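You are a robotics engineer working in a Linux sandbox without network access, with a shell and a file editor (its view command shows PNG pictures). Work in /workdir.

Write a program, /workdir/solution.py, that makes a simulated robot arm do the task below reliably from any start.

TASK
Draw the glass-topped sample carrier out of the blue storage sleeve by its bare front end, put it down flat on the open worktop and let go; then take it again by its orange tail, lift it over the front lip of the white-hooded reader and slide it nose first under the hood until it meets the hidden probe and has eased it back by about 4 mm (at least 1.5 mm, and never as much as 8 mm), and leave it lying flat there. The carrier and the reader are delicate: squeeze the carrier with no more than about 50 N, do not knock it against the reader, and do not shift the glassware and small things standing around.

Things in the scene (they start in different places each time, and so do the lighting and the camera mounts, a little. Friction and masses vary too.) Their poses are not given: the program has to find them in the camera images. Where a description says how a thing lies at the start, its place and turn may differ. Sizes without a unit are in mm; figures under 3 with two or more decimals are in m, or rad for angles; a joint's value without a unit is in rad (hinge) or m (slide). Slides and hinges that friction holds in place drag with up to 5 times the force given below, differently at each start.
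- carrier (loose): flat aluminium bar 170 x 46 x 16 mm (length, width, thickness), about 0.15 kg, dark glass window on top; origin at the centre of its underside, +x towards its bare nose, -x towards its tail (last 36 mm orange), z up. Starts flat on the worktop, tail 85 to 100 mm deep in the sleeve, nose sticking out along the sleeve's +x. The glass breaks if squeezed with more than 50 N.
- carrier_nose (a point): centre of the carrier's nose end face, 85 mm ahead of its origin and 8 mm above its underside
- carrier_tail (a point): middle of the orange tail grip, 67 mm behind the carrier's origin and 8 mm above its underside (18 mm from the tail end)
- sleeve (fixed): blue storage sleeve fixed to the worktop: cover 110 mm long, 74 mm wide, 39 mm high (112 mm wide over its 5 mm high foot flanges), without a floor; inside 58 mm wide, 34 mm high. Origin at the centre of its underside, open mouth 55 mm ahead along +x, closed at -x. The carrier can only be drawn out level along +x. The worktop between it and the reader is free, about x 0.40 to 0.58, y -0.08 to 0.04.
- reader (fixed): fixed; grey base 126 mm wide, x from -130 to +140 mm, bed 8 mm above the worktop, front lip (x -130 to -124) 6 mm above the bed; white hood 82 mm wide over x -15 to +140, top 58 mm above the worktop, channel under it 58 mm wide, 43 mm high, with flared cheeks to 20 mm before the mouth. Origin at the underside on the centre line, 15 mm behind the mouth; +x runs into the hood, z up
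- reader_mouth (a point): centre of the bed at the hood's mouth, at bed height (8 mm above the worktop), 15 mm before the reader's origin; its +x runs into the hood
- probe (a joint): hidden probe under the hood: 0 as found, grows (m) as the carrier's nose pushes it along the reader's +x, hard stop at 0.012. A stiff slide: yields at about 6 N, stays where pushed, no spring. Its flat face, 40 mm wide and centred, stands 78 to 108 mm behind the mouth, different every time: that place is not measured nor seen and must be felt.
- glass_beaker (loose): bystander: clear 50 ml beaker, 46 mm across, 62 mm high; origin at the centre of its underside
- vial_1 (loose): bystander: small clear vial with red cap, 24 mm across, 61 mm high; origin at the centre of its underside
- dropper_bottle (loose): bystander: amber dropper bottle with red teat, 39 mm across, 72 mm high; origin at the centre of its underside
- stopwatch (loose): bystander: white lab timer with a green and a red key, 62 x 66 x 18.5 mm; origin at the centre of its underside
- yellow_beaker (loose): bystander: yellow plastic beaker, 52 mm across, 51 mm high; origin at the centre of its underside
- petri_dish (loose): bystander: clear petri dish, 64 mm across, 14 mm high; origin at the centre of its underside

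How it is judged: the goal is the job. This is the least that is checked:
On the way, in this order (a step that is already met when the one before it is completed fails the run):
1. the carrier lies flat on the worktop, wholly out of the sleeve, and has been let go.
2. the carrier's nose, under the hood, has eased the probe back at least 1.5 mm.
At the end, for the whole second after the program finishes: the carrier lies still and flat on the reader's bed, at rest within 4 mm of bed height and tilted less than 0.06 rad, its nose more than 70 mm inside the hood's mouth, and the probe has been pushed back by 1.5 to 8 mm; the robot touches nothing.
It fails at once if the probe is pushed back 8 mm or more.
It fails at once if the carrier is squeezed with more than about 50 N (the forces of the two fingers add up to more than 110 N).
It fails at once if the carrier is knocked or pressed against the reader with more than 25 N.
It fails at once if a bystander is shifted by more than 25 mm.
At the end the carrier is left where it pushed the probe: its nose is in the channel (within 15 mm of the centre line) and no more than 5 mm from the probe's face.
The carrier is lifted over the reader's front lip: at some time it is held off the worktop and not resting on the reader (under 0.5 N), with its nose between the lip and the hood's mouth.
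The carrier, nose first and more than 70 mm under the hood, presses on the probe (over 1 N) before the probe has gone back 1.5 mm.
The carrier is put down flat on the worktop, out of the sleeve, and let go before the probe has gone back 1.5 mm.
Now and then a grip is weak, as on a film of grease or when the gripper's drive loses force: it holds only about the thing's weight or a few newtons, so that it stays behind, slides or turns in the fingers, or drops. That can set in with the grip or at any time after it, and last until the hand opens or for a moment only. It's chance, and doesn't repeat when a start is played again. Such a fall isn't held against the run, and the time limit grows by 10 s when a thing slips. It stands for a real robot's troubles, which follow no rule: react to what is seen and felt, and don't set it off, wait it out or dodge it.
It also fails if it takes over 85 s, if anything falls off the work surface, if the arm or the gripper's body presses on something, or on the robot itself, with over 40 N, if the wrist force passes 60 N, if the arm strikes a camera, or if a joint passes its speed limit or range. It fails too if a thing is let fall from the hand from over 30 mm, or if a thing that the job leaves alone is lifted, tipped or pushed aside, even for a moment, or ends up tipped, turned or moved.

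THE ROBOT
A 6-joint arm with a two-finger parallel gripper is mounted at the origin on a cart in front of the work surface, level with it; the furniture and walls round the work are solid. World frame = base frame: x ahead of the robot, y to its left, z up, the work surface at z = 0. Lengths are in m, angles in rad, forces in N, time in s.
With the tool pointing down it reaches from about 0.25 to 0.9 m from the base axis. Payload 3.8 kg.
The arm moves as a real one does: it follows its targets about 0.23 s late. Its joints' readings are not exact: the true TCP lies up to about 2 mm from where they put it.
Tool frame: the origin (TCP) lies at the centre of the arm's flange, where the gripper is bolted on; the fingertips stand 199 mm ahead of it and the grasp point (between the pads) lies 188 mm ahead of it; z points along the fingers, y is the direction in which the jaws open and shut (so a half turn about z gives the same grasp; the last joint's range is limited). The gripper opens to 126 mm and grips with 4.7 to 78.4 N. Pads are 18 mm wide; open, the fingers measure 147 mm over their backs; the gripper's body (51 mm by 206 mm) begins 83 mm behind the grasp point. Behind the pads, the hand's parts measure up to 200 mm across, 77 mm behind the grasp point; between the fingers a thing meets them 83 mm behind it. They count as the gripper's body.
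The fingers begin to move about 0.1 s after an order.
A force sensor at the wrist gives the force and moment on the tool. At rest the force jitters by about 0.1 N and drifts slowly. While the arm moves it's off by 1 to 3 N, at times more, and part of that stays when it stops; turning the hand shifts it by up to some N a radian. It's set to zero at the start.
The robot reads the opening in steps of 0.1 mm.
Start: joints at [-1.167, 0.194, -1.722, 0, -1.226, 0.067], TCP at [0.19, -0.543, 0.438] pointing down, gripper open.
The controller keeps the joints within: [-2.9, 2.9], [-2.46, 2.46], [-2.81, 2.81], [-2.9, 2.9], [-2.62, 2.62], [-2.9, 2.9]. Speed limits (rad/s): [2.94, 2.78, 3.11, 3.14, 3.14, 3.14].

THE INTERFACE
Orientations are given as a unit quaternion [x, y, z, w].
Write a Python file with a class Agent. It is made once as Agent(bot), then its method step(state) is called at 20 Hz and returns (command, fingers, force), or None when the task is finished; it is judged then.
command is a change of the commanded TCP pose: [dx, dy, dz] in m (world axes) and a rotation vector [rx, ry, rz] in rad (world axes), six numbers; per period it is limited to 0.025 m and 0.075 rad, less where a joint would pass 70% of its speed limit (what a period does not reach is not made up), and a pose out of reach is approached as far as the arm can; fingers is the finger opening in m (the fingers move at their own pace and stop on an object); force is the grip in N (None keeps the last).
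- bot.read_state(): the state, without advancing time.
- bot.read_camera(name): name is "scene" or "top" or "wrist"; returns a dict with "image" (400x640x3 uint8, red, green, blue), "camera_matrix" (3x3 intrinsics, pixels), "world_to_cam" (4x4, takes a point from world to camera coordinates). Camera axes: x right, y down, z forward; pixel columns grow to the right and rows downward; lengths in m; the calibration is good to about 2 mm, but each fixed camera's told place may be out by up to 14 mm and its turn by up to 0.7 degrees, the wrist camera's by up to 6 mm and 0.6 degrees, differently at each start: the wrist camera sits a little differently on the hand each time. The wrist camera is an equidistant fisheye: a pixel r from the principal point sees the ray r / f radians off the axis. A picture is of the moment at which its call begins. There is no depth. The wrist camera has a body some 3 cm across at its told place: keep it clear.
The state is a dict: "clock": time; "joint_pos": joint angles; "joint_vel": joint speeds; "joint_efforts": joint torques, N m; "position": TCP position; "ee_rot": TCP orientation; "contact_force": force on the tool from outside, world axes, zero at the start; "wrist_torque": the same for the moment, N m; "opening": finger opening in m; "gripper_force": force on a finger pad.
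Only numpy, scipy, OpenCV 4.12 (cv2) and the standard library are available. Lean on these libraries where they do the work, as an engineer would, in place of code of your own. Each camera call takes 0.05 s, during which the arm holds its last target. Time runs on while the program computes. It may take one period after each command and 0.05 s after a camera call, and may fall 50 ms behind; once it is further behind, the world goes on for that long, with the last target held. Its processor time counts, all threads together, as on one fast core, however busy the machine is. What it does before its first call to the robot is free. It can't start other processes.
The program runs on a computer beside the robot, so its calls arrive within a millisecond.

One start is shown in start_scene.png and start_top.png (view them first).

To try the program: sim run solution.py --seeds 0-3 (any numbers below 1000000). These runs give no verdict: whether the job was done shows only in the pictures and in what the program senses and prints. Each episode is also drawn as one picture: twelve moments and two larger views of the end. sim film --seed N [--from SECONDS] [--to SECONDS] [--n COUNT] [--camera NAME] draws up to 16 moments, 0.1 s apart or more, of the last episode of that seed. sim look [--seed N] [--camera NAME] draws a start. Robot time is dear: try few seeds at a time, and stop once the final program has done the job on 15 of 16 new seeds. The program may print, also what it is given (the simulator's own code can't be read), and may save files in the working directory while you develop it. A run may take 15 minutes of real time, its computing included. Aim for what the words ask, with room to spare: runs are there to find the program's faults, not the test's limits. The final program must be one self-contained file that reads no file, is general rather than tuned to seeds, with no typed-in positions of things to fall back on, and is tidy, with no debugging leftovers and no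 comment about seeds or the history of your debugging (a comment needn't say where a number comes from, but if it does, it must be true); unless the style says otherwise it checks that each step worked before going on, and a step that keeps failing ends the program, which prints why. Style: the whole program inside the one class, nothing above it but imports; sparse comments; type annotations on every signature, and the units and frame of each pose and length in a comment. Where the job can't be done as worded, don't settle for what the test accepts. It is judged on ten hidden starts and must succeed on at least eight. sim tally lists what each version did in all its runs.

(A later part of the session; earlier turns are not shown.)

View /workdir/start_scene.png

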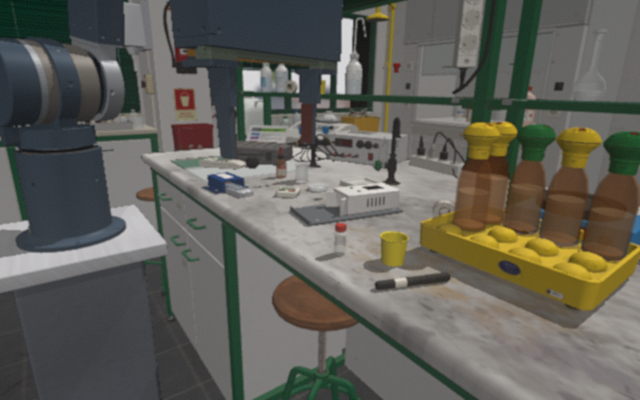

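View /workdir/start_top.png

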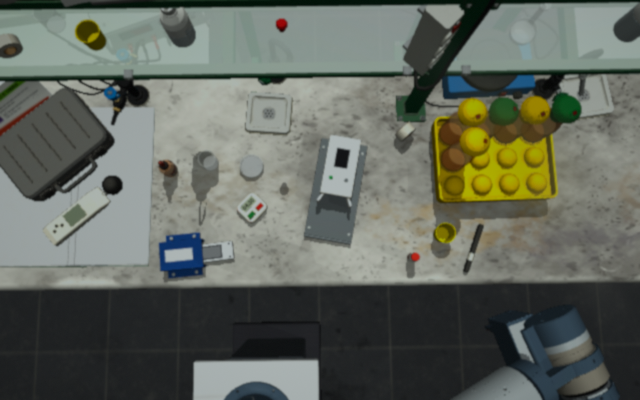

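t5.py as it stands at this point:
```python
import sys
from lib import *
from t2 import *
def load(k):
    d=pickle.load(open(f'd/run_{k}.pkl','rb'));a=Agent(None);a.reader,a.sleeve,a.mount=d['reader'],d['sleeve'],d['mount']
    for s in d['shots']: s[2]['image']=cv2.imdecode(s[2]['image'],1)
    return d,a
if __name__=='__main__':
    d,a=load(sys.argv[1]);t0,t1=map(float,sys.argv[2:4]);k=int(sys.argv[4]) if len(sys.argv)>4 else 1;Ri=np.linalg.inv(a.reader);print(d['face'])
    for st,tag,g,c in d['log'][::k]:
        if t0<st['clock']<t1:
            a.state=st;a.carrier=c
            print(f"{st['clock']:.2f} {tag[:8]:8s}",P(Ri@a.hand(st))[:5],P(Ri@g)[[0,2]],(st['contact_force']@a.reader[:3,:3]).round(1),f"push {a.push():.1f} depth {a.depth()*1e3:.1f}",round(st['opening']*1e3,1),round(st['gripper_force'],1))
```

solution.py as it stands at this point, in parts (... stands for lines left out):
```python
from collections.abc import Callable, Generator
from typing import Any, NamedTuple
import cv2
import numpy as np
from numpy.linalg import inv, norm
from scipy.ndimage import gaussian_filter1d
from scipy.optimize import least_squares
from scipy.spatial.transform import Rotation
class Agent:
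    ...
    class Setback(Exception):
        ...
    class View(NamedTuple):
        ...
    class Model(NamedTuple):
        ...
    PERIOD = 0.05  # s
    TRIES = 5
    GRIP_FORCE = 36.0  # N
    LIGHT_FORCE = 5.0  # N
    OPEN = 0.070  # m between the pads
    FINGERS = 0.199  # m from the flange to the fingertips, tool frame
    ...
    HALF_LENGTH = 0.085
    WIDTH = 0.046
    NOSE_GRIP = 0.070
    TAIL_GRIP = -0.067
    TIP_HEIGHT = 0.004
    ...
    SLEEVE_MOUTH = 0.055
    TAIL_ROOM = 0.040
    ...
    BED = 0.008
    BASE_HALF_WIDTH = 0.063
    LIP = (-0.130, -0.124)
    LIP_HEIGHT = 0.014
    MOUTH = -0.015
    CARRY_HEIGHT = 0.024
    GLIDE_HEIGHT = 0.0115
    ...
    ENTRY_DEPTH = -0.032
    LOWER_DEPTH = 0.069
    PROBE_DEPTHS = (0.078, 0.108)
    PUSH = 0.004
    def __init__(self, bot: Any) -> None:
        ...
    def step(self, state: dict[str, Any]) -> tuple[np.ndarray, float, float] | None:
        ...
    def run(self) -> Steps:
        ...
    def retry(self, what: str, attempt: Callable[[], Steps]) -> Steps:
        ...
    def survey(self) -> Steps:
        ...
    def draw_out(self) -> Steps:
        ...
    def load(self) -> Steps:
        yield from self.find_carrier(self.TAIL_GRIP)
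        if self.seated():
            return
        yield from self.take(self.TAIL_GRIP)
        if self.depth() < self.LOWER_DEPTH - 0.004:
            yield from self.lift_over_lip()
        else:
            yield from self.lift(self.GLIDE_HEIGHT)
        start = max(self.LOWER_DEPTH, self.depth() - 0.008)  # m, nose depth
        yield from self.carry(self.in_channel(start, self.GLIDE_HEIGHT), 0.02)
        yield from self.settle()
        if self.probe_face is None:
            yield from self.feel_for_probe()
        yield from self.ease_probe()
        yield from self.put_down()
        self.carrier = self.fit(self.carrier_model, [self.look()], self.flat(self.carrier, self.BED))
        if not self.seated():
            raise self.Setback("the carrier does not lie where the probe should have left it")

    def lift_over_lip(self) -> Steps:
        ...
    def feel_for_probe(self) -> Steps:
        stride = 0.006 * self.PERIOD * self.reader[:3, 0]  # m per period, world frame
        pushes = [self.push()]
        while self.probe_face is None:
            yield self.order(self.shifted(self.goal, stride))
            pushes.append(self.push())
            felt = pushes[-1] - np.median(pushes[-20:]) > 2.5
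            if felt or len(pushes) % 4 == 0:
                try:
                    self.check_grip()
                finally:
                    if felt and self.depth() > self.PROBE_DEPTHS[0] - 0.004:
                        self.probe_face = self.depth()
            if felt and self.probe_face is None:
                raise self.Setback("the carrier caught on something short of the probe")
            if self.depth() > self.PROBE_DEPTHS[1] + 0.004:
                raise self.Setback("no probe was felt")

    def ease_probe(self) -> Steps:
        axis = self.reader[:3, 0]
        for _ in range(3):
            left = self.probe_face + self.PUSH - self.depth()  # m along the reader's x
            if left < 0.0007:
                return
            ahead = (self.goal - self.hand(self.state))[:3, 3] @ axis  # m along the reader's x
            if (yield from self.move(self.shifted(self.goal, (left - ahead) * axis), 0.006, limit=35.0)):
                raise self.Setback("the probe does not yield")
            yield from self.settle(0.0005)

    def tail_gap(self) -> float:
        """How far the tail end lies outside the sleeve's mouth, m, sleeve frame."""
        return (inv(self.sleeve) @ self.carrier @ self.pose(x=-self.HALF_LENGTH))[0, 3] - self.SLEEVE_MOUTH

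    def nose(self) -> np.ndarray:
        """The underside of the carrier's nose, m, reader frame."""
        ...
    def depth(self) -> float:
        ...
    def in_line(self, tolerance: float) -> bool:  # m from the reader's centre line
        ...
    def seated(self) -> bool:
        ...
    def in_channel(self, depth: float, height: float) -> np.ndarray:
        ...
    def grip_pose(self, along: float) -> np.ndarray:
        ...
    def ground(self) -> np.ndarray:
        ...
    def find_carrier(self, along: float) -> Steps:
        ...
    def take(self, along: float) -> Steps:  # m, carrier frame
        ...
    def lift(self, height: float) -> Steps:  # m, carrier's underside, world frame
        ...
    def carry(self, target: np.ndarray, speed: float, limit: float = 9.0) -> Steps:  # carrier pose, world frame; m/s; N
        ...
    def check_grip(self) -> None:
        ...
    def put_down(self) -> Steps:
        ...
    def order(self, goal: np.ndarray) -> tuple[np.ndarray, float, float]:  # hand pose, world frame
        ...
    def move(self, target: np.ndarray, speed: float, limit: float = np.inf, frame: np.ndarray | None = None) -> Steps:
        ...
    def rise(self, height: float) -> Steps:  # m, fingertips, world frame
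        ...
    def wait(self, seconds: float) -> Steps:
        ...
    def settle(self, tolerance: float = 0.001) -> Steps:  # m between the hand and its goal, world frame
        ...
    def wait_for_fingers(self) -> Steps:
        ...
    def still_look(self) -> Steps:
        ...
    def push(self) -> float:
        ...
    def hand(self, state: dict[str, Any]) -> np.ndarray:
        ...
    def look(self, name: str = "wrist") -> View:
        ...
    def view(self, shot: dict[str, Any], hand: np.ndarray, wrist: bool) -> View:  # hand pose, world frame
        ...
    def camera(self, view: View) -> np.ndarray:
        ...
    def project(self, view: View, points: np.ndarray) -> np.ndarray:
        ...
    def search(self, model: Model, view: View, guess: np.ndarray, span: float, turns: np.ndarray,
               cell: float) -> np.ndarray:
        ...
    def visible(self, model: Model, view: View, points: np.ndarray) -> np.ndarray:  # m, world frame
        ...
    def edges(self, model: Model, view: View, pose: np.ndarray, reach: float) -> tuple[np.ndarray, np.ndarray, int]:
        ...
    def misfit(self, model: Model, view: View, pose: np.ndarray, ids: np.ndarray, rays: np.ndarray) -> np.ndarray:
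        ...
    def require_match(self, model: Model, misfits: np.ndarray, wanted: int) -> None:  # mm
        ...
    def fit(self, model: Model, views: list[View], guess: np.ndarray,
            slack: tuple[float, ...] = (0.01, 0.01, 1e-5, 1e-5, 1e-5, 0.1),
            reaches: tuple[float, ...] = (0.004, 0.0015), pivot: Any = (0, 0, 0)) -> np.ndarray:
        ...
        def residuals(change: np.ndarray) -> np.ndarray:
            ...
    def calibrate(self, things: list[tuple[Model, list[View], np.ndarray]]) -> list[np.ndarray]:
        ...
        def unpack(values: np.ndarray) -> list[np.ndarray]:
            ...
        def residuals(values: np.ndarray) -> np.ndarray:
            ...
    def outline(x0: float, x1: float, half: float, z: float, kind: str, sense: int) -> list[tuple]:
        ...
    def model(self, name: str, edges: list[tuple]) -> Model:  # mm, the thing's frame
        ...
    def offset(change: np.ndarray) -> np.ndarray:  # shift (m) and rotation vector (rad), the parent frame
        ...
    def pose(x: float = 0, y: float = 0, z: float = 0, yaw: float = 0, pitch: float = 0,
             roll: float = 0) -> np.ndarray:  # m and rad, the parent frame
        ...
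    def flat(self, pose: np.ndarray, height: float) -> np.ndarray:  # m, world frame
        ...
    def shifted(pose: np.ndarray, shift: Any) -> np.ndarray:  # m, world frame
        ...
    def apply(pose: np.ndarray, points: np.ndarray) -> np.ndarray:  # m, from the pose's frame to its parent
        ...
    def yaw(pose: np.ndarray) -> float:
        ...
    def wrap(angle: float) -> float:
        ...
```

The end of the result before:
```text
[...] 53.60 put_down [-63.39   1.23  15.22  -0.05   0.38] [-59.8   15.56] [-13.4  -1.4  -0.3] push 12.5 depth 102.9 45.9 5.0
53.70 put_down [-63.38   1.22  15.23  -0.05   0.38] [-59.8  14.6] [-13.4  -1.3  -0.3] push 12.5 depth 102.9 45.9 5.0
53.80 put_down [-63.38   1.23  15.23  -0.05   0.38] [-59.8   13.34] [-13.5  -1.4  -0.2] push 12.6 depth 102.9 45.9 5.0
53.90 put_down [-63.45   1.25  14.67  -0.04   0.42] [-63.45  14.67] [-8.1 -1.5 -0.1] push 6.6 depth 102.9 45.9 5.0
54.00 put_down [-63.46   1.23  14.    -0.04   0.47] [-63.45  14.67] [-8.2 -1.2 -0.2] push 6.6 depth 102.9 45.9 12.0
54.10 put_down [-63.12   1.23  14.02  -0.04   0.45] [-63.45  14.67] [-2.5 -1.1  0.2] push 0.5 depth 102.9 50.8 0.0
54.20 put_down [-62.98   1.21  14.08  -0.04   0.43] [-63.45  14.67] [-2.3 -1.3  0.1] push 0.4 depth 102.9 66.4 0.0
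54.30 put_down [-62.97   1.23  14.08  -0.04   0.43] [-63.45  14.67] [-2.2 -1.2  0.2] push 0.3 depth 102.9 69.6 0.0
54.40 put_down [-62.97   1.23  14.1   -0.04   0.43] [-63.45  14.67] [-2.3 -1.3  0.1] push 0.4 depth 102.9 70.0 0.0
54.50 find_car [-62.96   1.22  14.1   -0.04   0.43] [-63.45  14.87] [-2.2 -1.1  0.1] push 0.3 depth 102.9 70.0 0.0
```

```bash
cd /workdir; cat > ed.py <<'E'
s=open('solution.py').read()
def rep(a,b):
    global s
    assert s.count(a)==1,a
    s=s.replace(a,b)
def between(a,b,new):
    global s
    i=s.index(a);j=s.index(b,i);s=s[:i]+new+s[j:]
def save(): open('solution.py','w').write(s)
E
python3 - <<'E'
from ed import *
between("    def ease_probe(","    def tail_gap(",'''    def ease_probe(self, free: float) -> Steps:  # N, the reading of push() with the nose touching nothing
        """Pushes until the carrier itself has gone far enough; the arm gives by several mm before the probe does."""
        stride = 0.0004 * self.reader[:3, 0]  # m, world frame
        coast = 0.0005  # m that the carrier runs on after the order to stop
        level = self.goal  # hand pose, world frame
        try:
            for _ in range(80):
                self.check_grip()
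                if self.depth() > self.probe_face + self.PUSH - coast or self.push() - free > 40.0:
                    break
                sag = inv(self.hand(self.state)) @ level  # hand frame
                pitch = Rotation.from_matrix(sag[:3, :3]).as_rotvec()[1]
                yield self.order(self.shifted(self.goal @ self.pose(z=0.12 * sag[2, 3], pitch=0.12 * pitch), stride))
        finally:
            gone = (self.hand(self.state) - level)[:3, 3] @ self.reader[:3, 0]  # m along the reader's x
            yield self.order(self.shifted(level, (gone - 0.001) * self.reader[:3, 0]))
        yield from self.settle()

''')
rep('''        if self.probe_face is None:
            yield from self.feel_for_probe()
        yield from self.ease_probe()
''','''        free = self.push()
        if self.probe_face is None:
            yield from self.feel_for_probe()
        yield from self.ease_probe(free)
''')
rep("stride = 0.006 * self.PERIOD","stride = 0.008 * self.PERIOD")
save()
E
cat solution.py devtail.py | sed 's/^STOP=False/STOP=True/' > dev.py; sim run dev.py --seeds 0-1;  python3 t5.py 69650 45 56 1
```

```text
seed 0: ran (55.33 s, 1.97 s of it while the program computed)
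  peaks (forces smoothed over 0.04 s; joint_speed as a share of its limit): {'wrist_N': 12.07, 'joint_speed': 0.44}
  printed:
    held [69.5, -0.1, -4.5, -179.5, -0.1, -0.0] 0.0457 36.0
    held [67.0, -0.7, -4.5, 0.0, 0.0, -0.0] 0.0457 36.0
    Probe felt 103.0 mm in, eased back 2.9 mm
    key 69650 end 53.8
    forces {'survey': (4.1, 8.6), 'find_carrier': (5.2, 25.4), 'ease_probe': (12.2, 47.7), 'put_down': (10.1, 51.5), '': (6.4, 52.7)}
    reader [610.4, -209.4, 0.0, -13.9, 0.0, 0.0] sleeve [489.6, 171.5, 0.0, -103.5, 0.0, 0.0] mount [-2.1 -2.6 -0.9  1.9  3.1 -0.7] carrier/reader [5.9, 0.5, 8.0, -0.0, -0.0, 0.0]
seed 1: ran (54.87 s, 2.37 s of it while the program computed)
  peaks (forces smoothed over 0.04 s; joint_speed as a share of its limit): {'wrist_N': 12.25, 'joint_speed': 0.45}
  printed:
    held [69.4, 0.2, -4.5, -179.7, -0.0, -0.0] 0.0457 36.0
    held [66.8, -0.4, -4.6, -0.1, 0.1, -0.0] 0.0457 36.0
    Probe felt 86.9 mm in, eased back 3.6 mm
    key 74327 end 53.4
    forces {'ease_probe': (12.2, 47.3), 'put_down': (10.1, 50.9), '': (6.3, 52.0)}
    reader [567.0, -352.0, 0.0, -1.8, 0.0, 0.0] sleeve [435.6, 156.8, 0.0, -76.9, 0.0, 0.0] mount [ 3.7 -1.3 -1.4  2.8  0.6  0.5] carrier/reader [-9.4, 1.6, 8.0, 0.2, 0.0, 0.0]
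seed 0 drawn, picture: /workdir/pics/film_9_0.png
seed 1 drawn, picture: /workdir/pics/film_9_1.png
2 run
0.10302005856652023
45.02 feel_for [-74.44   0.73  16.27  -0.05  -0.06] [-72.44  15.94] [-2.3 -1.4 -1.4] push 0.9 depth 92.5 45.7 36.0
45.12 feel_for [-73.76   0.7   16.27  -0.05  -0.06] [-72.04  15.94] [-2.3 -1.4 -1.5] push 0.9 depth 92.5 45.7 36.0
45.17 feel_for [-73.41   0.69  16.28  -0.04  -0.06] [-71.64  15.94] [-2.4 -1.5 -1.6] push 0.9 depth 92.5 45.7 36.0
45.22 feel_for [-73.11   0.69  16.28  -0.04  -0.06] [-71.24  15.94] [-2.4 -1.4 -1.5] push 0.9 depth 92.5 45.7 36.0
45.27 feel_for [-72.83   0.68  16.27  -0.05  -0.06] [-70.84  15.94] [-2.5 -1.3 -1.5] push 1.0 depth 94.1 45.7 36.0
45.37 feel_for [-72.18   0.67  16.27  -0.05  -0.06] [-70.44  15.94] [-2.3 -1.4 -1.7] push 0.9 depth 94.1 45.7 36.0
45.42 feel_for [-71.83   0.65  16.28  -0.05  -0.06] [-70.04  15.94] [-2.4 -1.4 -1.5] push 0.9 depth 94.1 45.7 36.0
45.47 feel_for [-71.53   0.64  16.27  -0.04  -0.06] [-69.64  15.94] [-2.5 -1.5 -1.6] push 0.9 depth 94.1 45.7 36.0
45.52 feel_for [-71.23   0.62  16.27  -0.05  -0.06] [-69.24  15.94] [-2.5 -1.4 -1.6] push 1.0 depth 95.7 45.7 36.0
45.62 feel_for [-70.59   0.61  16.27  -0.04  -0.06] [-68.84  15.94] [-2.4 -1.4 -1.5] push 1.0 depth 95.7 45.7 36.0
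45.67 feel_for [-70.22   0.6   16.28  -0.04  -0.06] [-68.44  15.94] [-2.6 -1.3 -1.6] push 0.9 depth 95.7 45.7 36.0
45.72 feel_for [-69.92   0.61  16.28  -0.05  -0.06] [-68.04  15.94] [-2.4 -1.1 -1.4] push 0.9 depth 95.7 45.7 36.0
45.77 feel_for [-69.65   0.58  16.28  -0.05  -0.06] [-67.64  15.94] [-2.6 -1.2 -1.4] push 1.0 depth 97.3 45.7 36.0
45.87 feel_for [-68.98   0.56  16.28  -0.07  -0.06] [-67.24  15.94] [-2.4 -1.3 -1.5] push 1.0 depth 97.3 45.7 36.0
45.92 feel_for [-68.63   0.56  16.28  -0.07  -0.06] [-66.84  15.94] [-2.5 -1.1 -1.5] push 0.9 depth 97.3 45.7 36.0
45.97 feel_for [-68.32   0.55  16.28  -0.07  -0.06] [-66.44  15.94] [-2.4 -1.3 -1.5] push 0.9 depth 97.3 45.7 36.0
46.02 feel_for [-68.05   0.54  16.27  -0.07  -0.06] [-66.04  15.94] [-2.3 -1.2 -1.5] push 1.0 depth 98.9 45.7 36.0
46.12 feel_for [-67.39   0.54  16.27  -0.07  -0.06] [-65.64  15.94] [-2.5 -1.4 -1.3] push 1.0 depth 98.9 45.7 36.0
46.17 feel_for [-67.04   0.51  16.28  -0.07  -0.06] [-65.24  15.94] [-2.4 -1.3 -1.4] push 1.0 depth 98.9 45.7 36.0
46.22 feel_for [-66.72   0.49  16.28  -0.07  -0.06] [-64.84  15.94] [-2.2 -1.4 -1.3] push 0.9 depth 98.9 45.7 36.0
46.27 feel_for [-66.44   0.49  16.28  -0.07  -0.06] [-64.44  15.94] [-2.4 -1.4 -1.4] push 1.0 depth 100.5 45.7 36.0
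46.37 feel_for [-65.79   0.65  16.26  -0.05  -0.06] [-64.04  15.94] [-2.5 -1.3 -1.6] push 0.9 depth 100.5 45.7 36.0
46.42 feel_for [-65.39   0.88  16.28  -0.03  -0.06] [-63.64  15.94] [-2.5 -1.2 -1.7] push 1.0 depth 100.5 45.7 36.0
46.47 feel_for [-65.07   1.05  16.28  -0.01  -0.06] [-63.24  15.94] [-2.2 -1.1 -1.7] push 1.0 depth 100.5 45.7 36.0
46.52 feel_for [-64.78   1.12  16.28  -0.    -0.06] [-62.84  15.94] [-2.5 -1.2 -1.7] push 1.0 depth 102.2 45.7 36.0
46.62 feel_for [-64.13   1.13  16.28  -0.    -0.06] [-62.44  15.94] [-2.3 -1.5 -1.5] push 0.9 depth 102.2 45.7 36.0
46.67 feel_for [-63.95   1.13  16.24  -0.    -0.04] [-62.04  15.94] [-3.6 -1.2 -1.5] push 1.9 depth 102.2 45.7 36.0
46.72 feel_for [-63.91   1.13  16.17  -0.    -0.  ] [-61.64  15.94] [-4.3 -1.3 -1.3] push 2.7 depth 102.2 45.7 36.0
46.77 ease_pro [-63.91   1.12  16.06  -0.     0.03] [-61.24  15.94] [-5.1 -1.2 -1.2] push 3.6 depth 103.0 45.7 36.0
46.92 ease_pro [-63.88   1.11  15.72  -0.     0.15] [-60.84  15.97] [-8.8 -1.  -0.9] push 7.5 depth 103.0 45.7 36.0
47.02 ease_pro [-63.87   1.12  15.55  -0.     0.2 ] [-60.44  16.02] [-9.8 -1.1 -0.6] push 8.4 depth 103.0 45.7 36.0
47.12 ease_pro [-63.89   1.11  15.43  -0.     0.24] [-60.04  16.08] [-10.7  -1.1  -0.3] push 9.3 depth 103.0 45.7 36.0
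47.22 ease_pro [-63.9    1.12  15.33  -0.     0.27] [-59.64  16.15] [-11.7  -0.9  -0.1] push 10.4 depth 103.0 45.7 36.0
47.32 ease_pro [-63.9    1.11  15.24  -0.     0.3 ] [-59.24  16.24] [-12.8  -1.    0.1] push 11.3 depth 102.9 45.7 36.0
47.42 ease_pro [-63.89   1.13  15.18  -0.     0.32] [-58.84  16.33] [-13.6  -0.9   0.4] push 12.3 depth 102.9 45.7 36.0
47.52 ease_pro [-63.89   1.11  15.11  -0.     0.33] [-58.44  16.43] [-14.4  -1.1   0.3] push 13.1 depth 102.9 45.7 36.0
47.62 ease_pro [-63.7    1.11  15.13  -0.     0.32] [-58.04  16.53] [-14.4  -1.1   0.4] push 13.1 depth 103.1 45.7 36.0
47.72 ease_pro [-63.43   1.11  15.22  -0.     0.3 ] [-57.64  16.62] [-14.5  -0.9   0.3] push 13.2 depth 103.4 45.7 36.0
47.82 ease_pro [-63.19   1.1   15.3   -0.     0.29] [-57.24  16.7 ] [-14.3  -0.9   0.1] push 13.2 depth 103.6 45.7 36.0
47.92 ease_pro [-62.96   1.08  15.38  -0.     0.27] [-56.84  16.77] [-14.3  -0.8  -0. ] push 13.3 depth 103.9 45.7 36.0
48.02 ease_pro [-62.72   1.09  15.47  -0.     0.26] [-56.44  16.82] [-14.3  -0.7  -0.1] push 13.3 depth 104.1 45.7 36.0
48.12 ease_pro [-62.46   1.08  15.52  -0.     0.24] [-56.04  16.87] [-14.4  -0.8  -0.3] push 13.4 depth 104.4 45.7 36.0
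48.22 ease_pro [-62.21   1.08  15.57  -0.     0.23] [-55.64  16.92] [-14.3  -0.8  -0.4] push 13.5 depth 104.6 45.7 36.0
48.32 ease_pro [-61.94   1.06  15.63  -0.     0.21] [-55.24  16.96] [-14.5  -0.9  -0.4] push 13.5 depth 104.8 45.7 36.0
48.42 ease_pro [-61.69   1.3   15.63  -0.04   0.2 ] [-54.84  16.99] [-14.3  -1.6  -0.5] push 13.5 depth 105.1 45.7 36.0
48.52 ease_pro [-61.4    1.31  15.66  -0.05   0.18] [-54.44  17.03] [-14.3  -2.   -0.4] push 13.5 depth 105.4 45.7 36.0
48.62 ease_pro [-61.09   1.32  15.7   -0.05   0.17] [-54.04  17.06] [-14.3  -2.1  -0.5] push 13.5 depth 105.7 45.7 36.0
48.72 ease_pro [-60.78   1.31  15.73  -0.05   0.15] [-53.64  17.08] [-14.3  -2.   -0.6] push 13.6 depth 106.0 45.7 36.0
48.82 ease_pro [-60.44   1.3   15.76  -0.05   0.14] [-53.24  17.1 ] [-14.3  -1.8  -0.7] push 13.7 depth 106.3 45.7 36.0
48.92 ease_pro [-60.11   1.28  15.78  -0.05   0.12] [-61.11  15.94] [-14.3  -1.7  -0.8] push 13.7 depth 106.7 45.7 36.0
49.02 ease_pro [-59.74   1.28  15.8   -0.05   0.11] [-61.11  15.94] [-14.3  -1.6  -0.6] push 13.7 depth 106.7 45.7 36.0
49.07 ease_pro [-59.61   1.29  15.8   -0.05   0.1 ] [-61.11  15.94] [-13.9  -1.6  -0.6] push 13.4 depth 106.7 45.7 36.0
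49.12 ease_pro [-59.62   1.29  15.79  -0.05   0.1 ] [-61.11  15.94] [-13.9  -1.6  -0.7] push 13.1 depth 106.7 45.7 36.0
49.17 ease_pro [-59.62   1.29  15.79  -0.05   0.1 ] [-61.11  15.94] [-14.1  -1.6  -0.7] push 13.3 depth 106.7 45.7 36.0
49.22 ease_pro [-59.62   1.29  15.78  -0.05   0.1 ] [-61.11  15.94] [-14.1  -1.6  -0.7] push 13.2 depth 107.2 45.7 36.0
49.32 ease_pro [-59.61   1.28  15.8   -0.05   0.1 ] [-61.11  15.94] [-14.1  -1.6  -0.7] push 13.2 depth 107.2 45.7 36.0
49.37 ease_pro [-59.61   1.27  15.81  -0.05   0.1 ] [-61.11  15.94] [-14.   -1.5  -0.7] push 13.2 depth 107.2 45.7 36.0
49.42 ease_pro [-59.61   1.27  15.79  -0.05   0.1 ] [-61.11  15.94] [-14.   -1.6  -0.6] push 13.3 depth 107.2 45.7 36.0
49.47 ease_pro [-59.62   1.28  15.79  -0.05   0.1 ] [-61.11  15.94] [-13.9  -1.6  -0.7] push 13.3 depth 107.2 45.7 36.0
49.57 ease_pro [-59.61   1.27  15.8   -0.05   0.1 ] [-61.11  15.94] [-14.1  -1.6  -0.7] push 13.3 depth 107.2 45.7 36.0
49.62 ease_pro [-59.62   1.28  15.78  -0.05   0.1 ] [-61.11  15.94] [-12.5  -1.6  -0.7] push 11.5 depth 107.2 45.7 36.0
49.67 ease_pro [-59.62   1.28  15.77  -0.05   0.09] [-61.11  15.94] [-10.1  -1.7  -0.9] push 9.1 depth 107.2 45.7 36.0
49.72 ease_pro [-59.62   1.28  15.77  -0.05   0.1 ] [-61.11  15.94] [-10.3  -1.7  -0.9] push 9.1 depth 107.2 45.7 36.0
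49.82 ease_pro [-59.65   1.27  15.75  -0.05   0.1 ] [-61.11  15.94] [-10.3  -1.7  -0.8] push 9.2 depth 107.2 45.7 36.0
49.87 ease_pro [-59.63   1.28  15.77  -0.05   0.1 ] [-61.11  15.94] [-10.3  -1.6  -0.9] push 9.2 depth 107.2 45.7 36.0
49.92 ease_pro [-59.62   1.28  15.77  -0.05   0.09] [-61.11  15.94] [-10.2  -1.6  -1. ] push 9.1 depth 107.2 45.7 36.0
49.97 put_down [-59.64   1.29  15.76  -0.05   0.1 ] [-61.11  15.94] [-10.3  -1.6  -1. ] push 9.1 depth 107.2 45.7 36.0
50.12 put_down [-59.55   1.28  15.79  -0.05   0.09] [-61.11  15.94] [-8.3 -1.3 -0.8] push 7.2 depth 107.2 45.9 5.0
50.17 put_down [-59.55   1.27  15.78  -0.05   0.09] [-61.11  15.94] [-8.3 -1.4 -0.9] push 6.9 depth 107.2 45.9 5.0
50.22 put_down [-59.55   1.27  15.79  -0.05   0.09] [-61.11  15.94] [-8.5 -1.4 -0.9] push 7.1 depth 107.2 45.9 5.0
50.27 put_down [-59.55   1.27  15.81  -0.05   0.09] [-61.11  15.94] [-8.4 -1.5 -0.8] push 7.1 depth 107.2 45.9 5.0
50.32 put_down [-59.54   1.28  15.81  -0.05   0.09] [-61.11  15.94] [-8.3 -1.4 -0.8] push 7.1 depth 107.2 45.9 5.0
50.37 put_down [-59.55   1.28  15.8   -0.05   0.09] [-61.11  15.92] [-8.4 -1.4 -0.7] push 7.1 depth 107.2 45.9 5.0
50.42 put_down [-59.55   1.29  15.8   -0.05   0.09] [-61.11  15.81] [-8.4 -1.5 -0.9] push 7.1 depth 107.2 45.9 5.0
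50.47 put_down [-59.55   1.28  15.8   -0.05   0.09] [-61.11  15.56] [-8.4 -1.5 -0.7] push 7.1 depth 107.2 45.9 5.0
50.52 put_down [-59.56   1.3   15.79  -0.05   0.09] [-61.11  15.15] [-8.4 -1.4 -0.9] push 7.1 depth 107.2 45.9 5.0
50.57 put_down [-59.56   1.28  15.79  -0.05   0.09] [-61.11  14.6 ] [-8.4 -1.4 -0.8] push 7.1 depth 107.2 45.9 5.0
50.62 put_down [-59.54   1.29  15.8   -0.05   0.09] [-61.11  13.97] [-8.4 -1.4 -0.9] push 7.1 depth 107.2 45.9 5.0
50.67 put_down [-59.54   1.28  15.8   -0.05   0.09] [-61.11  13.34] [-8.4 -1.4 -0.8] push 7.1 depth 107.2 45.9 5.0
50.72 put_down [-59.56   1.27  15.79  -0.05   0.09] [-61.11  12.79] [-8.4 -1.4 -0.9] push 7.1 depth 107.2 45.9 5.0
50.77 put_down [-59.55   1.28  15.79  -0.05   0.09] [-61.11  12.38] [-8.4 -1.5 -0.8] push 7.1 depth 107.2 45.9 5.0
50.82 put_down [-59.54   1.29  15.8   -0.05   0.09] [-61.11  12.13] [-8.3 -1.4 -0.8] push 7.0 depth 107.2 45.9 5.0
50.87 put_down [-59.54   1.3   15.8   -0.05   0.09] [-61.11  12.02] [-8.3 -1.5 -0.8] push 7.0 depth 107.2 45.9 5.0
50.92 put_down [-59.55   1.29  15.81  -0.05   0.09] [-61.11  12.  ] [-8.4 -1.4 -0.8] push 7.1 depth 107.2 45.9 5.0
50.97 put_down [-59.54   1.27  15.81  -0.05   0.09] [-61.11  12.  ] [-8.5 -1.4 -0.8] push 7.1 depth 107.2 45.9 5.0
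51.02 put_down [-59.55   1.29  15.8   -0.05   0.09] [-61.11  12.  ] [-8.4 -1.4 -0.7] push 7.1 depth 107.2 45.9 5.0
51.07 put_down [-59.56   1.27  15.61  -0.05   0.1 ] [-61.11  12.  ] [-6.6 -1.5 -0.7] push 5.0 depth 107.2 45.9 5.0
51.12 put_down [-59.56   1.28  15.32  -0.05   0.1 ] [-61.11  12.  ] [-7.5 -1.4 -0.6] push 5.8 depth 107.2 45.9 5.0
51.17 put_down [-59.58   1.3   14.93  -0.05   0.08] [-61.11  12.  ] [-7.1 -1.3 -0.6] push 5.6 depth 107.2 45.9 5.0
51.22 put_down [-59.57   1.28  14.53  -0.05   0.04] [-61.11  12.  ] [-6.6 -1.2 -0.5] push 5.1 depth 107.2 45.9 5.0
51.27 put_down [-59.58   1.28  14.16  -0.05  -0.01] [-61.11  12.  ] [-5.7 -1.1 -0.6] push 4.2 depth 107.2 45.9 5.0
51.32 put_down [-59.57   1.28  13.83  -0.05  -0.07] [-61.11  12.  ] [-4.7 -1.2 -0.8] push 3.1 depth 107.2 45.9 5.0
51.37 put_down [-59.6    1.27  13.53  -0.05  -0.11] [-61.11  12.  ] [-3.5 -1.3 -1. ] push 2.1 depth 107.2 45.9 5.0
51.42 put_down [-59.62   1.29  13.3   -0.06  -0.14] [-61.11  12.  ] [-2.9 -1.2 -1. ] push 1.1 depth 107.2 45.9 5.0
51.47 put_down [-59.62   1.28  13.17  -0.07  -0.16] [-61.11  12.  ] [-2.2 -1.1 -1. ] push 0.4 depth 107.2 45.9 5.0
51.52 put_down [-59.76   1.29  13.04  -0.07  -0.16] [-61.11  12.  ] [-2.1 -1.  -0.9] push 0.4 depth 107.2 45.9 5.0
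51.57 put_down [-60.     1.3   12.9   -0.07  -0.14] [-61.11  12.  ] [-2.2 -1.1 -0.9] push 0.3 depth 107.2 45.9 5.0
51.62 put_down [-60.23   1.3   12.76  -0.07  -0.12] [-61.11  12.  ] [-2.  -1.1 -0.8] push 0.3 depth 107.2 45.9 5.0
51.67 put_down [-60.46   1.32  12.63  -0.06  -0.11] [-61.11  12.  ] [-2.2 -1.2 -0.9] push 0.3 depth 107.2 45.9 5.0
51.72 put_down [-60.63   1.31  12.53  -0.07  -0.09] [-61.11  12.  ] [-2.1 -1.4 -0.7] push 0.2 depth 107.2 45.9 5.0
51.77 put_down [-60.75   1.31  12.46  -0.07  -0.09] [-61.11  12.  ] [-2.1 -1.3 -0.6] push 0.1 depth 107.2 45.9 12.0
51.82 put_down [-60.81   1.31  12.43  -0.07  -0.08] [-61.11  12.  ] [-1.9 -1.4 -0.7] push 0.1 depth 107.2 45.9 12.0
51.87 put_down [-60.88   1.32  12.39  -0.07  -0.08] [-61.11  12.  ] [-2.1 -1.3  0. ] push 0.4 depth 107.2 50.8 0.0
51.92 put_down [-60.91   1.31  12.38  -0.07  -0.08] [-61.11  12.  ] [-2.2 -1.3 -0. ] push 0.4 depth 107.2 59.8 0.0
51.97 put_down [-60.94   1.32  12.36  -0.06  -0.07] [-61.11  12.  ] [-2.2 -1.3 -0.1] push 0.4 depth 107.2 66.4 0.0
52.02 put_down [-60.99   1.32  12.32  -0.07  -0.07] [-61.11  12.  ] [-2.2 -1.4  0. ] push 0.4 depth 107.2 68.8 0.0
52.07 put_down [-61.02   1.32  12.32  -0.07  -0.07] [-61.11  12.  ] [-2.1 -1.3  0. ] push 0.4 depth 107.2 69.6 0.0
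52.12 put_down [-61.05   1.32  12.31  -0.07  -0.06] [-61.11  12.  ] [-2.3 -1.4 -0.1] push 0.4 depth 107.2 69.8 0.0
52.17 put_down [-61.06   1.33  12.3   -0.07  -0.06] [-61.11  12.  ] [-2.1 -1.4 -0.1] push 0.5 depth 107.2 70.0 0.0
52.22 put_down [-61.08   1.32  12.29  -0.07  -0.06] [-61.11  12.  ] [-2.2 -1.3 -0.1] push 0.4 depth 107.2 70.0 0.0
52.27          [-61.1    1.33  12.27  -0.06  -0.06] [-61.11  12.21] [-2.2 -1.4 -0.1] push 0.4 depth 105.9 70.0 0.0
52.37          [-61.1    1.32  12.28  -0.07  -0.06] [-61.11  13.16] [-2.2 -1.4 -0.2] push 0.3 depth 105.9 70.0 0.0
52.42          [-61.12   1.33  12.26  -0.07  -0.06] [-61.11  15.36] [-2.2 -1.4 -0.1] push 0.4 depth 105.9 70.0 0.0
52.47          [-61.11   1.32  12.26  -0.07  -0.06] [-61.11  19.03] [-2.1 -1.4 -0.1] push 0.4 depth 105.9 70.0 0.0
52.52          [-61.12   1.33  12.26  -0.07  -0.06] [-61.11  23.95] [-2.2 -1.3 -0.1] push 0.4 depth 105.9 70.0 0.0
52.57          [-61.13   1.33  12.26  -0.07  -0.06] [-61.11  29.6 ] [-2.2 -1.4 -0.2] push 0.4 depth 105.9 70.0 0.0
52.62          [-61.1    1.32  12.28  -0.06  -0.06] [-61.11  35.47] [-2.2 -1.4 -0.1] push 0.4 depth 105.9 70.0 0.0
52.67          [-61.43   1.33  12.62  -0.07  -0.01] [-61.11  41.33] [-1.5 -1.1 -1. ] push 0.1 depth 105.9 70.0 0.0
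52.72          [-63.03   1.37  14.52  -0.07   0.22] [-61.11  47.2 ] [-2.5 -0.8 -1.1] push 0.6 depth 105.9 70.0 0.0
52.77          [-64.28   1.42  18.21  -0.07   0.37] [-61.11  53.07] [-2.3 -0.7 -1.1] push 0.4 depth 105.9 70.0 0.0
52.82          [-65.06   1.44  23.23  -0.06   0.42] [-61.11  58.93] [-2.  -1.3 -0.3] push 0.3 depth 105.9 70.0 0.0
52.87          [-65.6    1.47  29.06  -0.06   0.42] [-61.11  64.8 ] [-2.4 -0.9 -0.4] push 0.6 depth 105.9 70.0 0.0
52.92          [-65.24   1.46  35.6   -0.06   0.34] [-61.11  70.67] [-2.6 -1.9  0. ] push 0.5 depth 105.9 70.0 0.0
52.97          [-64.17   1.43  42.53  -0.06   0.21] [-61.11  76.53] [-2.5 -1.5  0.2] push 0.4 depth 105.9 70.0 0.0
53.02          [-62.93   1.4   49.44  -0.06   0.07] [-61.11  82.4 ] [-2.1 -1.3  0.1] push 0.4 depth 105.9 70.0 0.0
53.07          [-61.94   1.37  56.09  -0.06  -0.02] [-61.11  88.05] [-2.3 -1.3  0.2] push 0.4 depth 105.9 70.0 0.0
53.12          [-61.35   1.36  62.4   -0.06  -0.08] [-61.11  92.97] [-2.3 -1.3  0.5] push 0.3 depth 105.9 70.0 0.0
53.17          [-61.11   1.36  68.41  -0.06  -0.09] [-61.11  96.64] [-2.4 -1.4  0.6] push 0.4 depth 105.9 70.0 0.0
53.22          [-61.05   1.36  74.24  -0.06  -0.09] [-61.11  98.84] [-1.5 -1.5  0.1] push 0.4 depth 105.9 70.0 0.0
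53.27          [-61.04   1.35  79.88  -0.06  -0.09] [-61.11  99.79] [-2.2 -1.7  0.3] push 0.4 depth 105.9 70.0 0.0
53.32          [-60.91   1.36  85.19  -0.06  -0.1 ] [-61.11 100.  ] [-2.6 -1.3  0.4] push 0.5 depth 105.9 70.0 0.0
53.37          [-60.69   1.37  89.91  -0.06  -0.14] [-61.11 100.  ] [-2.7 -1.2  0.2] push 0.5 depth 105.9 70.0 0.0
53.42          [-60.45   1.35  93.72  -0.06  -0.17] [-61.11 100.  ] [-2.5 -1.2  0.8] push 0.5 depth 105.9 70.0 0.0
53.47          [-60.33   1.35  96.43  -0.06  -0.19] [-61.11 100.  ] [-2.5 -1.3  1. ] push 0.4 depth 105.9 70.0 0.0
53.52          [-60.42   1.36  98.08  -0.06  -0.18] [-61.11 100.  ] [-2.1 -1.5  0.4] push 0.4 depth 105.9 70.0 0.0
53.57          [-60.66   1.02  98.96  -0.02  -0.13] [-61.11 100.  ] [-2.2 -1.6  0.1] push 0.4 depth 105.9 70.0 0.0
53.62          [-60.97   0.92  99.29  -0.01  -0.09] [-61.11 100.  ] [-2.2 -1.3 -0.1] push 0.4 depth 105.9 70.0 0.0
53.67          [-61.27   0.94  99.34  -0.01  -0.04] [-61.11 100.  ] [-2.3 -1.2 -0.1] push 0.4 depth 105.9 70.0 0.0
53.72          [-61.43   0.96  99.38  -0.01  -0.01] [-61.11 100.  ] [-2.3 -1.3 -0.3] push 0.4 depth 105.9 70.0 0.0
53.77          [-61.5    0.95  99.44  -0.01   0.01] [-61.11 100.  ] [-2.4 -1.4 -0.3] push 0.4 depth 105.9 70.0 0.0
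```

```bash
cd /workdir; cat > t6.py <<'E'
from t5 import *
inv=np.linalg.inv
verbose=len(sys.argv)>1 and sys.argv[1]=='v'
for k in sys.argv[1+verbose:]:
    d,a=load(k);fr=[];a.require_match=lambda m,r,w:fr.append(np.sum(abs(r)<1)/w)
    rows=[];pr=[]
    for t,tag,c,hand,car,held in d['shots']:
        if held is None: continue
        v=a.view(c,hand,True);a.carrier=hand@held
        ws=held[0,0]>0 and a.depth()<0.01
        a.carrier=a.fit(a.carrier_model,[v],a.carrier,(0.005,0.001,1e-5,1e-5,0.1 if ws else 1e-5,0.02),(0.003,0.0015),inv(held)[:3,3])
        m=inv(hand@held)@a.carrier;rows.append([t,*P(m)[[0,1,3,4]],fr[-1]])
        if a.depth()>0.06 and a.in_line(0.02):
            r=a.fit(a.reader_model,[v],a.reader,(0.005,0.005,1e-5,1e-5,1e-5,0.02),(0.003,0.0015))
            rel=inv(r)@a.carrier@a.pose(x=0.085)
            pr.append([a.depth()*1e3,(rel[0,3]+0.015-a.depth())*1e3,rel[1,3]*1e3,np.degrees(a.yaw(rel)),tag=='ease_probe'])
            if verbose: print(f'{t:.2f} {tag:15s}',np.round(pr[-1],2),round(fr[-1],2))
    rows=np.array(rows);pr=np.array(pr);e=pr[pr[:,4]>0]
    print(k,'max dev x,y,yaw,pitch',abs(rows[:,1:5]).max(0),'min match',rows[:,5].min().round(2),'| vs hood dx',pr[:,1].min().round(1),pr[:,1].max().round(1),'nose y',pr[:,2].min().round(1),pr[:,2].max().round(1),'| push',(e[-1,0]-d['face']*1e3).round(1) if len(e) else None,(e[-1,1]-e[0,1]).round(2) if len(e) else None)
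    if verbose:
        last=None
        for st,tag,g,c in d['log']:
            if tag!=last: print(f"{tag}@{st['clock']:.1f}",end=' ');last=tag
E
python3 t6.py v 69650;echo; python3 t6.py 74327
```

View /workdir/pics/film_9_1.png

```text
39.02 lift_over_lip   [60.32 -0.28  0.24  0.13  0.  ] 1.0
39.27 lift_over_lip   [66.68 -0.33  0.26  0.08  0.  ] 1.0
39.52 lift_over_lip   [68.68 -0.36  0.29  0.13  0.  ] 1.0
39.57 lift_over_lip   [68.73 -0.34  0.28  0.08  0.  ] 1.0
39.82 load            [68.93 -0.39  0.29  0.1   0.  ] 1.0
40.07 load            [68.3  -0.35  0.33  0.09  0.  ] 1.0
40.32 load            [68.6  -0.41  0.35  0.12  0.  ] 0.99
40.57 load            [70.15 -0.33  0.3   0.08  0.  ] 1.0
40.97 load            [69.94 -0.32  0.36  0.09  0.  ] 1.0
41.07 load            [69.26 -0.3   0.36  0.07  0.  ] 1.0
41.27 feel_for_probe  [69.11 -0.3   0.37  0.1   0.  ] 1.0
41.52 feel_for_probe  [68.5  -0.33  0.4   0.09  0.  ] 0.97
41.77 feel_for_probe  [69.56 -0.3   0.36  0.06  0.  ] 1.0
42.02 feel_for_probe  [74.18 -0.32  0.19  0.08  0.  ] 0.99
42.27 feel_for_probe  [75.22 -0.34  0.19  0.1   0.  ] 1.0
42.52 feel_for_probe  [76.68 -0.34  0.87  0.13  0.  ] 1.0
42.77 feel_for_probe  [78.19 -0.33  0.9   0.16  0.  ] 1.0
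43.02 feel_for_probe  [79.76 -0.31  0.9   0.19  0.  ] 1.0
43.27 feel_for_probe  [81.34 -0.33  0.83  0.18  0.  ] 1.0
43.52 feel_for_probe  [82.93 -0.29  0.8   0.17  0.  ] 1.0
43.77 feel_for_probe  [84.54 -0.26  0.78  0.19  0.  ] 1.0
44.02 feel_for_probe  [86.14 -0.16  0.82  0.25  0.  ] 0.99
44.27 feel_for_probe  [87.72 -0.06  0.75  0.2   0.  ] 0.96
44.52 feel_for_probe  [89.33 -0.03  0.65  0.17  0.  ] 0.98
44.77 feel_for_probe  [90.9  -0.04  0.66  0.17  0.  ] 0.97
45.02 feel_for_probe  [92.5   0.06  0.65  0.19  0.  ] 0.89
45.27 feel_for_probe  [94.1   0.01  0.72  0.31  0.  ] 0.9
45.52 feel_for_probe  [95.69 -0.51  0.71  0.37  0.  ] 0.9
45.77 feel_for_probe  [97.28 -0.71  0.48  0.17  0.  ] 0.8
46.02 feel_for_probe  [98.9  -0.2   0.38  0.15  0.  ] 0.83
46.27 feel_for_probe  [100.49  -0.01   0.34   0.12   0.  ] 0.85
46.52 feel_for_probe  [102.16  -0.12   1.21   0.24   0.  ] 0.84
46.77 feel_for_probe  [103.02  -0.04   1.11   0.2    0.  ] 0.82
46.82 ease_probe      [103.    -0.06   1.19   0.24   1.  ] 0.84
46.92 ease_probe      [102.99  -0.05   1.1    0.19   1.  ] 0.84
47.02 ease_probe      [102.99  -0.1    1.04   0.18   1.  ] 0.84
47.12 ease_probe      [102.97  -0.13   1.07   0.19   1.  ] 0.83
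47.22 ease_probe      [102.95  -0.14   1.21   0.22   1.  ] 0.82
47.32 ease_probe      [102.93  -0.12   1.16   0.18   1.  ] 0.82
47.42 ease_probe      [102.9   -0.12   1.07   0.14   1.  ] 0.83
47.52 ease_probe      [102.91  -0.09   1.01   0.14   1.  ] 0.82
47.62 ease_probe      [103.1   -0.07   0.89   0.12   1.  ] 0.84
47.72 ease_probe      [103.37  -0.18   1.03   0.2    1.  ] 0.82
47.82 ease_probe      [103.63  -0.04   1.15   0.2    1.  ] 0.84
47.92 ease_probe      [103.87  -0.05   1.27   0.26   1.  ] 0.84
48.02 ease_probe      [104.13  -0.15   1.26   0.25   1.  ] 0.83
48.12 ease_probe      [104.36  -0.03   1.34   0.31   1.  ] 0.84
48.22 ease_probe      [104.58  -0.08   1.26   0.26   1.  ] 0.83
48.32 ease_probe      [104.86  -0.1    1.13   0.21   1.  ] 0.83
48.42 ease_probe      [105.11  -0.04   1.2    0.14   1.  ] 0.83
48.52 ease_probe      [105.39  -0.06   1.29   0.18   1.  ] 0.84
48.62 ease_probe      [105.69  -0.17   1.19   0.12   1.  ] 0.81
48.72 ease_probe      [106.02  -0.06   1.21   0.15   1.  ] 0.83
48.82 ease_probe      [106.33   0.13   1.26   0.18   1.  ] 0.82
48.92 ease_probe      [106.68   0.41   1.24   0.17   1.  ] 0.85
49.22 ease_probe      [107.17   0.4    1.1    0.14   1.  ] 0.93
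49.47 ease_probe      [107.17   0.39   1.24   0.21   1.  ] 0.92
49.72 ease_probe      [107.17   0.33   1.2    0.16   1.  ] 0.91
49.97 ease_probe      [107.16   0.29   1.24   0.18   1.  ] 0.92
50.02 ease_probe      [107.17   0.32   1.24   0.19   1.  ] 0.92
69650 max dev x,y,yaw,pitch [0.3  0.18 0.18 1.11] min match 1.0 | vs hood dx -0.7 0.4 nose y 0.2 1.3 | push 4.2 0.39
@0.0 survey@0.3 find_carrier@10.1 take@12.6 draw_out@15.2 put_down@19.8 find_carrier@22.5 take@27.9 lift_over_lip@30.5 load@39.5 feel_for_probe@41.1 ease_probe@46.8 put_down@50.0 @52.3 
74327 max dev x,y,yaw,pitch [0.26 0.16 0.22 1.1 ] min match 1.0 | vs hood dx -0.1 0.1 nose y -0.7 1.4 | push 4.2 -0.0
```

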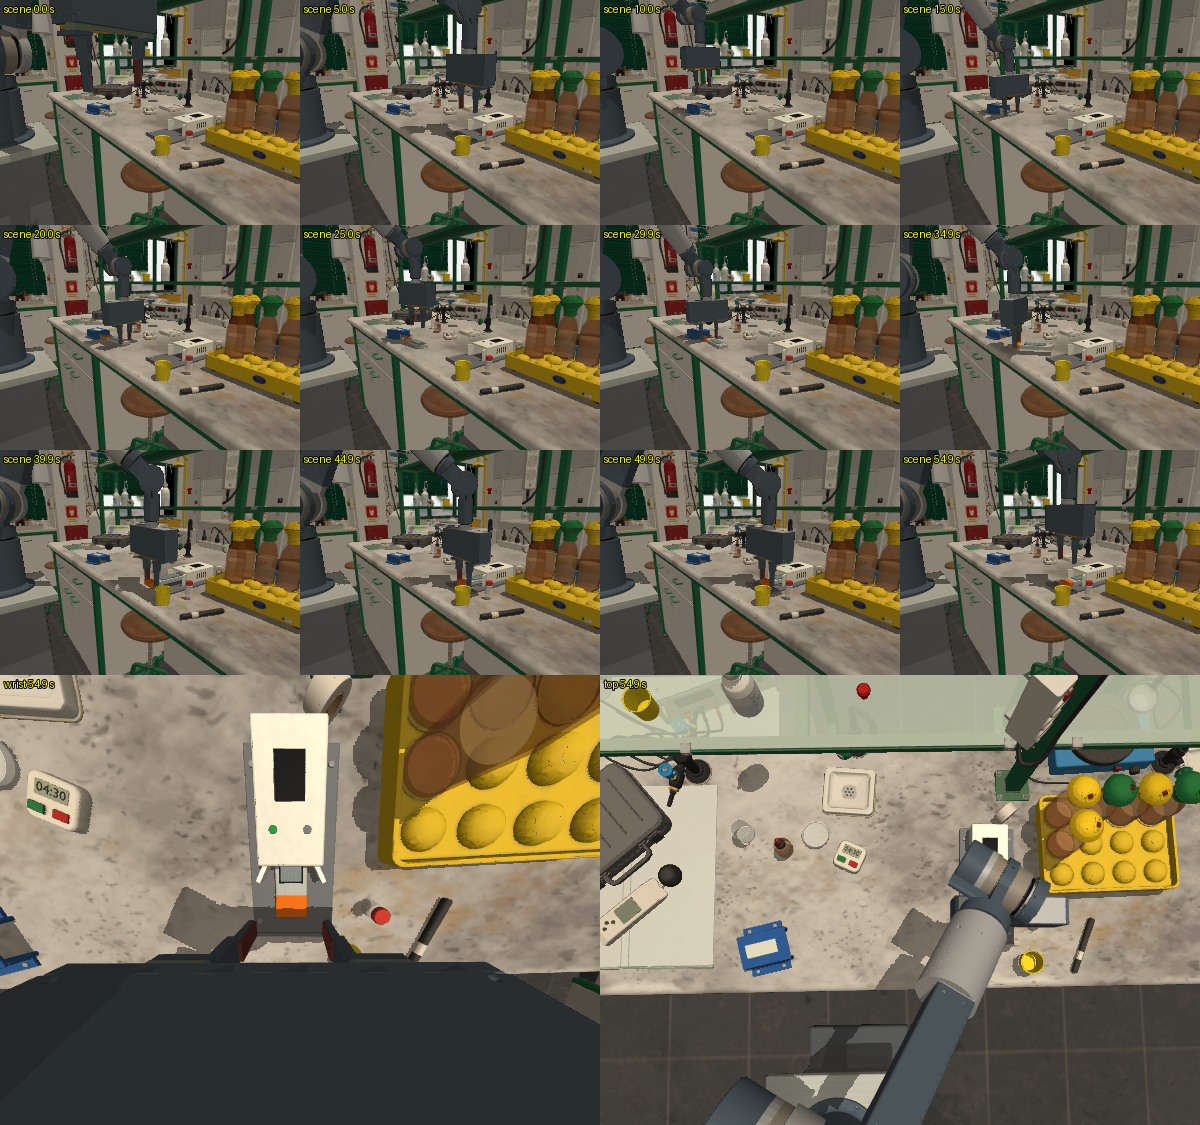

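```bash
cd /workdir; cat > t7.py <<'E'
from t5 import *
inv=np.linalg.inv
for k in sys.argv[1:]:
    d,a=load(k);a.require_match=lambda *x:0
    for t,tag,c,hand,car,held in d['shots']:
        if held is None or held[0,0]<0: continue
        v=a.view(c,hand,True);a.carrier=hand@held
        if a.depth()>0.02: break
        a.carrier=a.fit(a.carrier_model,[v],a.carrier,(0.005,0.001,1e-5,1e-5,0.1,0.02),(0.003,0.0015),inv(held)[:3,3])
        print(f'{t:.1f} d={a.depth()*1e3:.0f}',P(inv(hand@held)@a.carrier)[[0,1,3,4]], 'nose',(a.nose()*1e3).round(1))
E
python3 t7.py 69650 74327
```

```text
30.7 d=-138 [ 0.16 -0.04 -0.04 -1.11] nose [-152.8   83.4    3. ]
31.0 d=-138 [ 0.15 -0.05 -0.04 -1.09] nose [-152.8   83.4    2.9]
31.2 d=-140 [ 0.03 -0.02 -0.01 -0.58] nose [-154.6   82.7    8.3]
31.5 d=-140 [ 0.03 -0.04 -0.02 -0.54] nose [-155.4   82.2   16.5]
31.9 d=-138 [ 0.1  -0.03 -0.01 -0.72] nose [-153.1   83.3   25.3]
31.9 d=-138 [ 0.09 -0.04 -0.01 -0.7 ] nose [-153.1   83.3   25.3]
32.2 d=-138 [ 0.09 -0.04 -0.02 -0.65] nose [-152.6   83.4   25.5]
32.4 d=-128 [ 0.06 -0.02 -0.02 -0.61] nose [-142.8   82.    27.9]
32.7 d=-117 [ 0.03 -0.04 -0.01 -0.54] nose [-131.5   69.1   27.7]
32.9 d=-102 [ 0.03 -0.02 -0.02 -0.59] nose [-117.    57.4   27.8]
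33.2 d=-88 [ 0.01 -0.04 -0.02 -0.56] nose [-102.8   46.8   28. ]
33.4 d=-75 [ 0.02 -0.03 -0.05 -0.57] nose [-90.   37.6  28. ]
33.7 d=-63 [ 0.02 -0.02 -0.03 -0.56] nose [-78.3  29.5  28. ]
33.9 d=-53 [ 0.02 -0.03 -0.02 -0.55] nose [-68.   22.3  28. ]
34.2 d=-44 [ 0.06 -0.04 -0.03 -0.56] nose [-59.4  15.6  28. ]
34.4 d=-40 [ 0.06 -0.02 -0.02 -0.56] nose [-54.8   9.4  28. ]
34.7 d=-33 [ 0.04 -0.02 -0.03 -0.58] nose [-48.3   3.3  30.4]
34.9 d=-32 [ 0.03 -0.01 -0.05 -0.57] nose [-47.    0.8  29.1]
35.2 d=-33 [ 0.02 -0.01 -0.04 -0.56] nose [-48.    0.3  26. ]
35.3 d=-32 [ 0.05 -0.02 -0.03 -0.61] nose [-47.5   0.1  26.1]
35.5 d=-32 [ 0.04 -0.02 -0.03 -0.58] nose [-47.   -0.2  26. ]
35.8 d=-29 [ 0.02 -0.02 -0.03 -0.57] nose [-44.1  -0.3  26.2]
36.0 d=-22 [ 0.04 -0.02 -0.03 -0.55] nose [-36.6  -0.3  26.5]
36.3 d=-15 [ 0.04 -0.02 -0.03 -0.54] nose [-30.4  -0.5  26.2]
36.5 d=-9 [ 0.04 -0.01 -0.02 -0.55] nose [-24.1  -0.9  26. ]
36.8 d=-2 [ 0.05 -0.03 -0.03 -0.57] nose [-17.3  -1.3  26. ]
37.0 d=5 [ 0.04 -0.02 -0.04 -0.56] nose [-10.5  -1.4  25.9]
37.3 d=12 [ 0.05 -0.01 -0.03 -0.55] nose [-3.4 -0.1 25.9]
37.5 d=19 [ 0.03 -0.03 -0.03 -0.56] nose [ 3.6  0.1 25.9]
31.0 d=-117 [ 0.08 -0.1  -0.08 -1.08] nose [-131.8  241.8    2.9]
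31.2 d=-117 [ 0.1  -0.07 -0.05 -1.1 ] nose [-131.8  241.8    2.9]
31.5 d=-119 [ 0.   -0.06 -0.07 -0.44] nose [-133.8  241.4    9. ]
31.7 d=-120 [ 0.01 -0.09 -0.07 -0.4 ] nose [-134.9  241.1   17.5]
32.1 d=-117 [-0.01 -0.07 -0.07 -0.44] nose [-132.1  241.8   24.6]
32.1 d=-117 [-0.01 -0.06 -0.06 -0.45] nose [-132.1  241.8   24.7]
32.4 d=-117 [ 0.01 -0.08 -0.07 -0.4 ] nose [-131.8  241.8   24.8]
32.6 d=-110 [-0.   -0.08 -0.08 -0.57] nose [-125.3  236.6   27.1]
32.9 d=-105 [-0.01 -0.07 -0.06 -0.44] nose [-120.   220.7   27. ]
33.1 d=-99 [-0.   -0.06 -0.06 -0.47] nose [-114.   203.7   27.2]
33.4 d=-92 [-0.   -0.06 -0.05 -0.42] nose [-107.1  187.5   27. ]
33.6 d=-85 [-0.02 -0.06 -0.06 -0.47] nose [-100.1  171.9   27.2]
33.9 d=-78 [-0.03 -0.06 -0.04 -0.41] nose [-93.4 156.8  27. ]
34.1 d=-72 [-0.05 -0.07 -0.05 -0.39] nose [-86.9 142.4  27. ]
34.4 d=-66 [-0.05 -0.05 -0.04 -0.41] nose [-80.8 128.4  27. ]
34.6 d=-60 [-0.03 -0.07 -0.05 -0.41] nose [-75.5 115.   27. ]
34.9 d=-57 [-0.03 -0.05 -0.05 -0.38] nose [-72.  102.4  26.9]
35.1 d=-52 [-0.02 -0.03 -0.05 -0.42] nose [-67.2  90.   28.8]
35.4 d=-47 [-0.02 -0.05 -0.05 -0.41] nose [-62.   77.7  29.2]
35.6 d=-42 [-0.03 -0.02 -0.04 -0.38] nose [-57.1  65.6  29.7]
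35.9 d=-38 [-0.07 -0.01 -0.03 -0.36] nose [-53.5  54.   29.9]
36.1 d=-36 [-0.07 -0.02 -0.04 -0.38] nose [-50.7  43.   30.1]
36.4 d=-34 [-0.1  -0.02 -0.03 -0.35] nose [-48.6  32.   30.1]
36.6 d=-32 [-0.09 -0.   -0.02 -0.35] nose [-47.2  21.2  30.2]
36.9 d=-31 [-0.11 -0.   -0.03 -0.37] nose [-46.3  10.4  30.3]
37.3 d=-32 [-0.11  0.   -0.01 -0.37] nose [-46.6  -0.1  28.1]
37.5 d=-32 [-0.1   0.   -0.02 -0.39] nose [-47.    0.6  25.8]
37.6 d=-32 [-0.1   0.01 -0.01 -0.39] nose [-47.    0.5  25.7]
37.8 d=-32 [-0.11  0.01 -0.02 -0.38] nose [-46.9   0.3  25.5]
38.1 d=-30 [-0.11 -0.02 -0.02 -0.4 ] nose [-45.4  -1.   25.5]
38.3 d=-25 [-0.1   0.01 -0.02 -0.37] nose [-39.6  -2.1  25.4]
38.6 d=-16 [-0.   -0.01 -0.03 -0.43] nose [-31.4  -0.2  25.5]
38.8 d=-9 [-0.01 -0.01 -0.03 -0.44] nose [-24.2   0.2  25.6]
39.1 d=-2 [ 0.02 -0.02 -0.03 -0.42] nose [-17.3   0.2  25.5]
39.3 d=5 [ 0.01 -0.01 -0.03 -0.46] nose [-10.3   0.2  25.6]
39.6 d=12 [-0.01  0.01 -0.02 -0.42] nose [-3.3  0.2 25.6]
39.8 d=19 [-0.02 -0.   -0.02 -0.45] nose [ 3.6  0.2 25.6]
```

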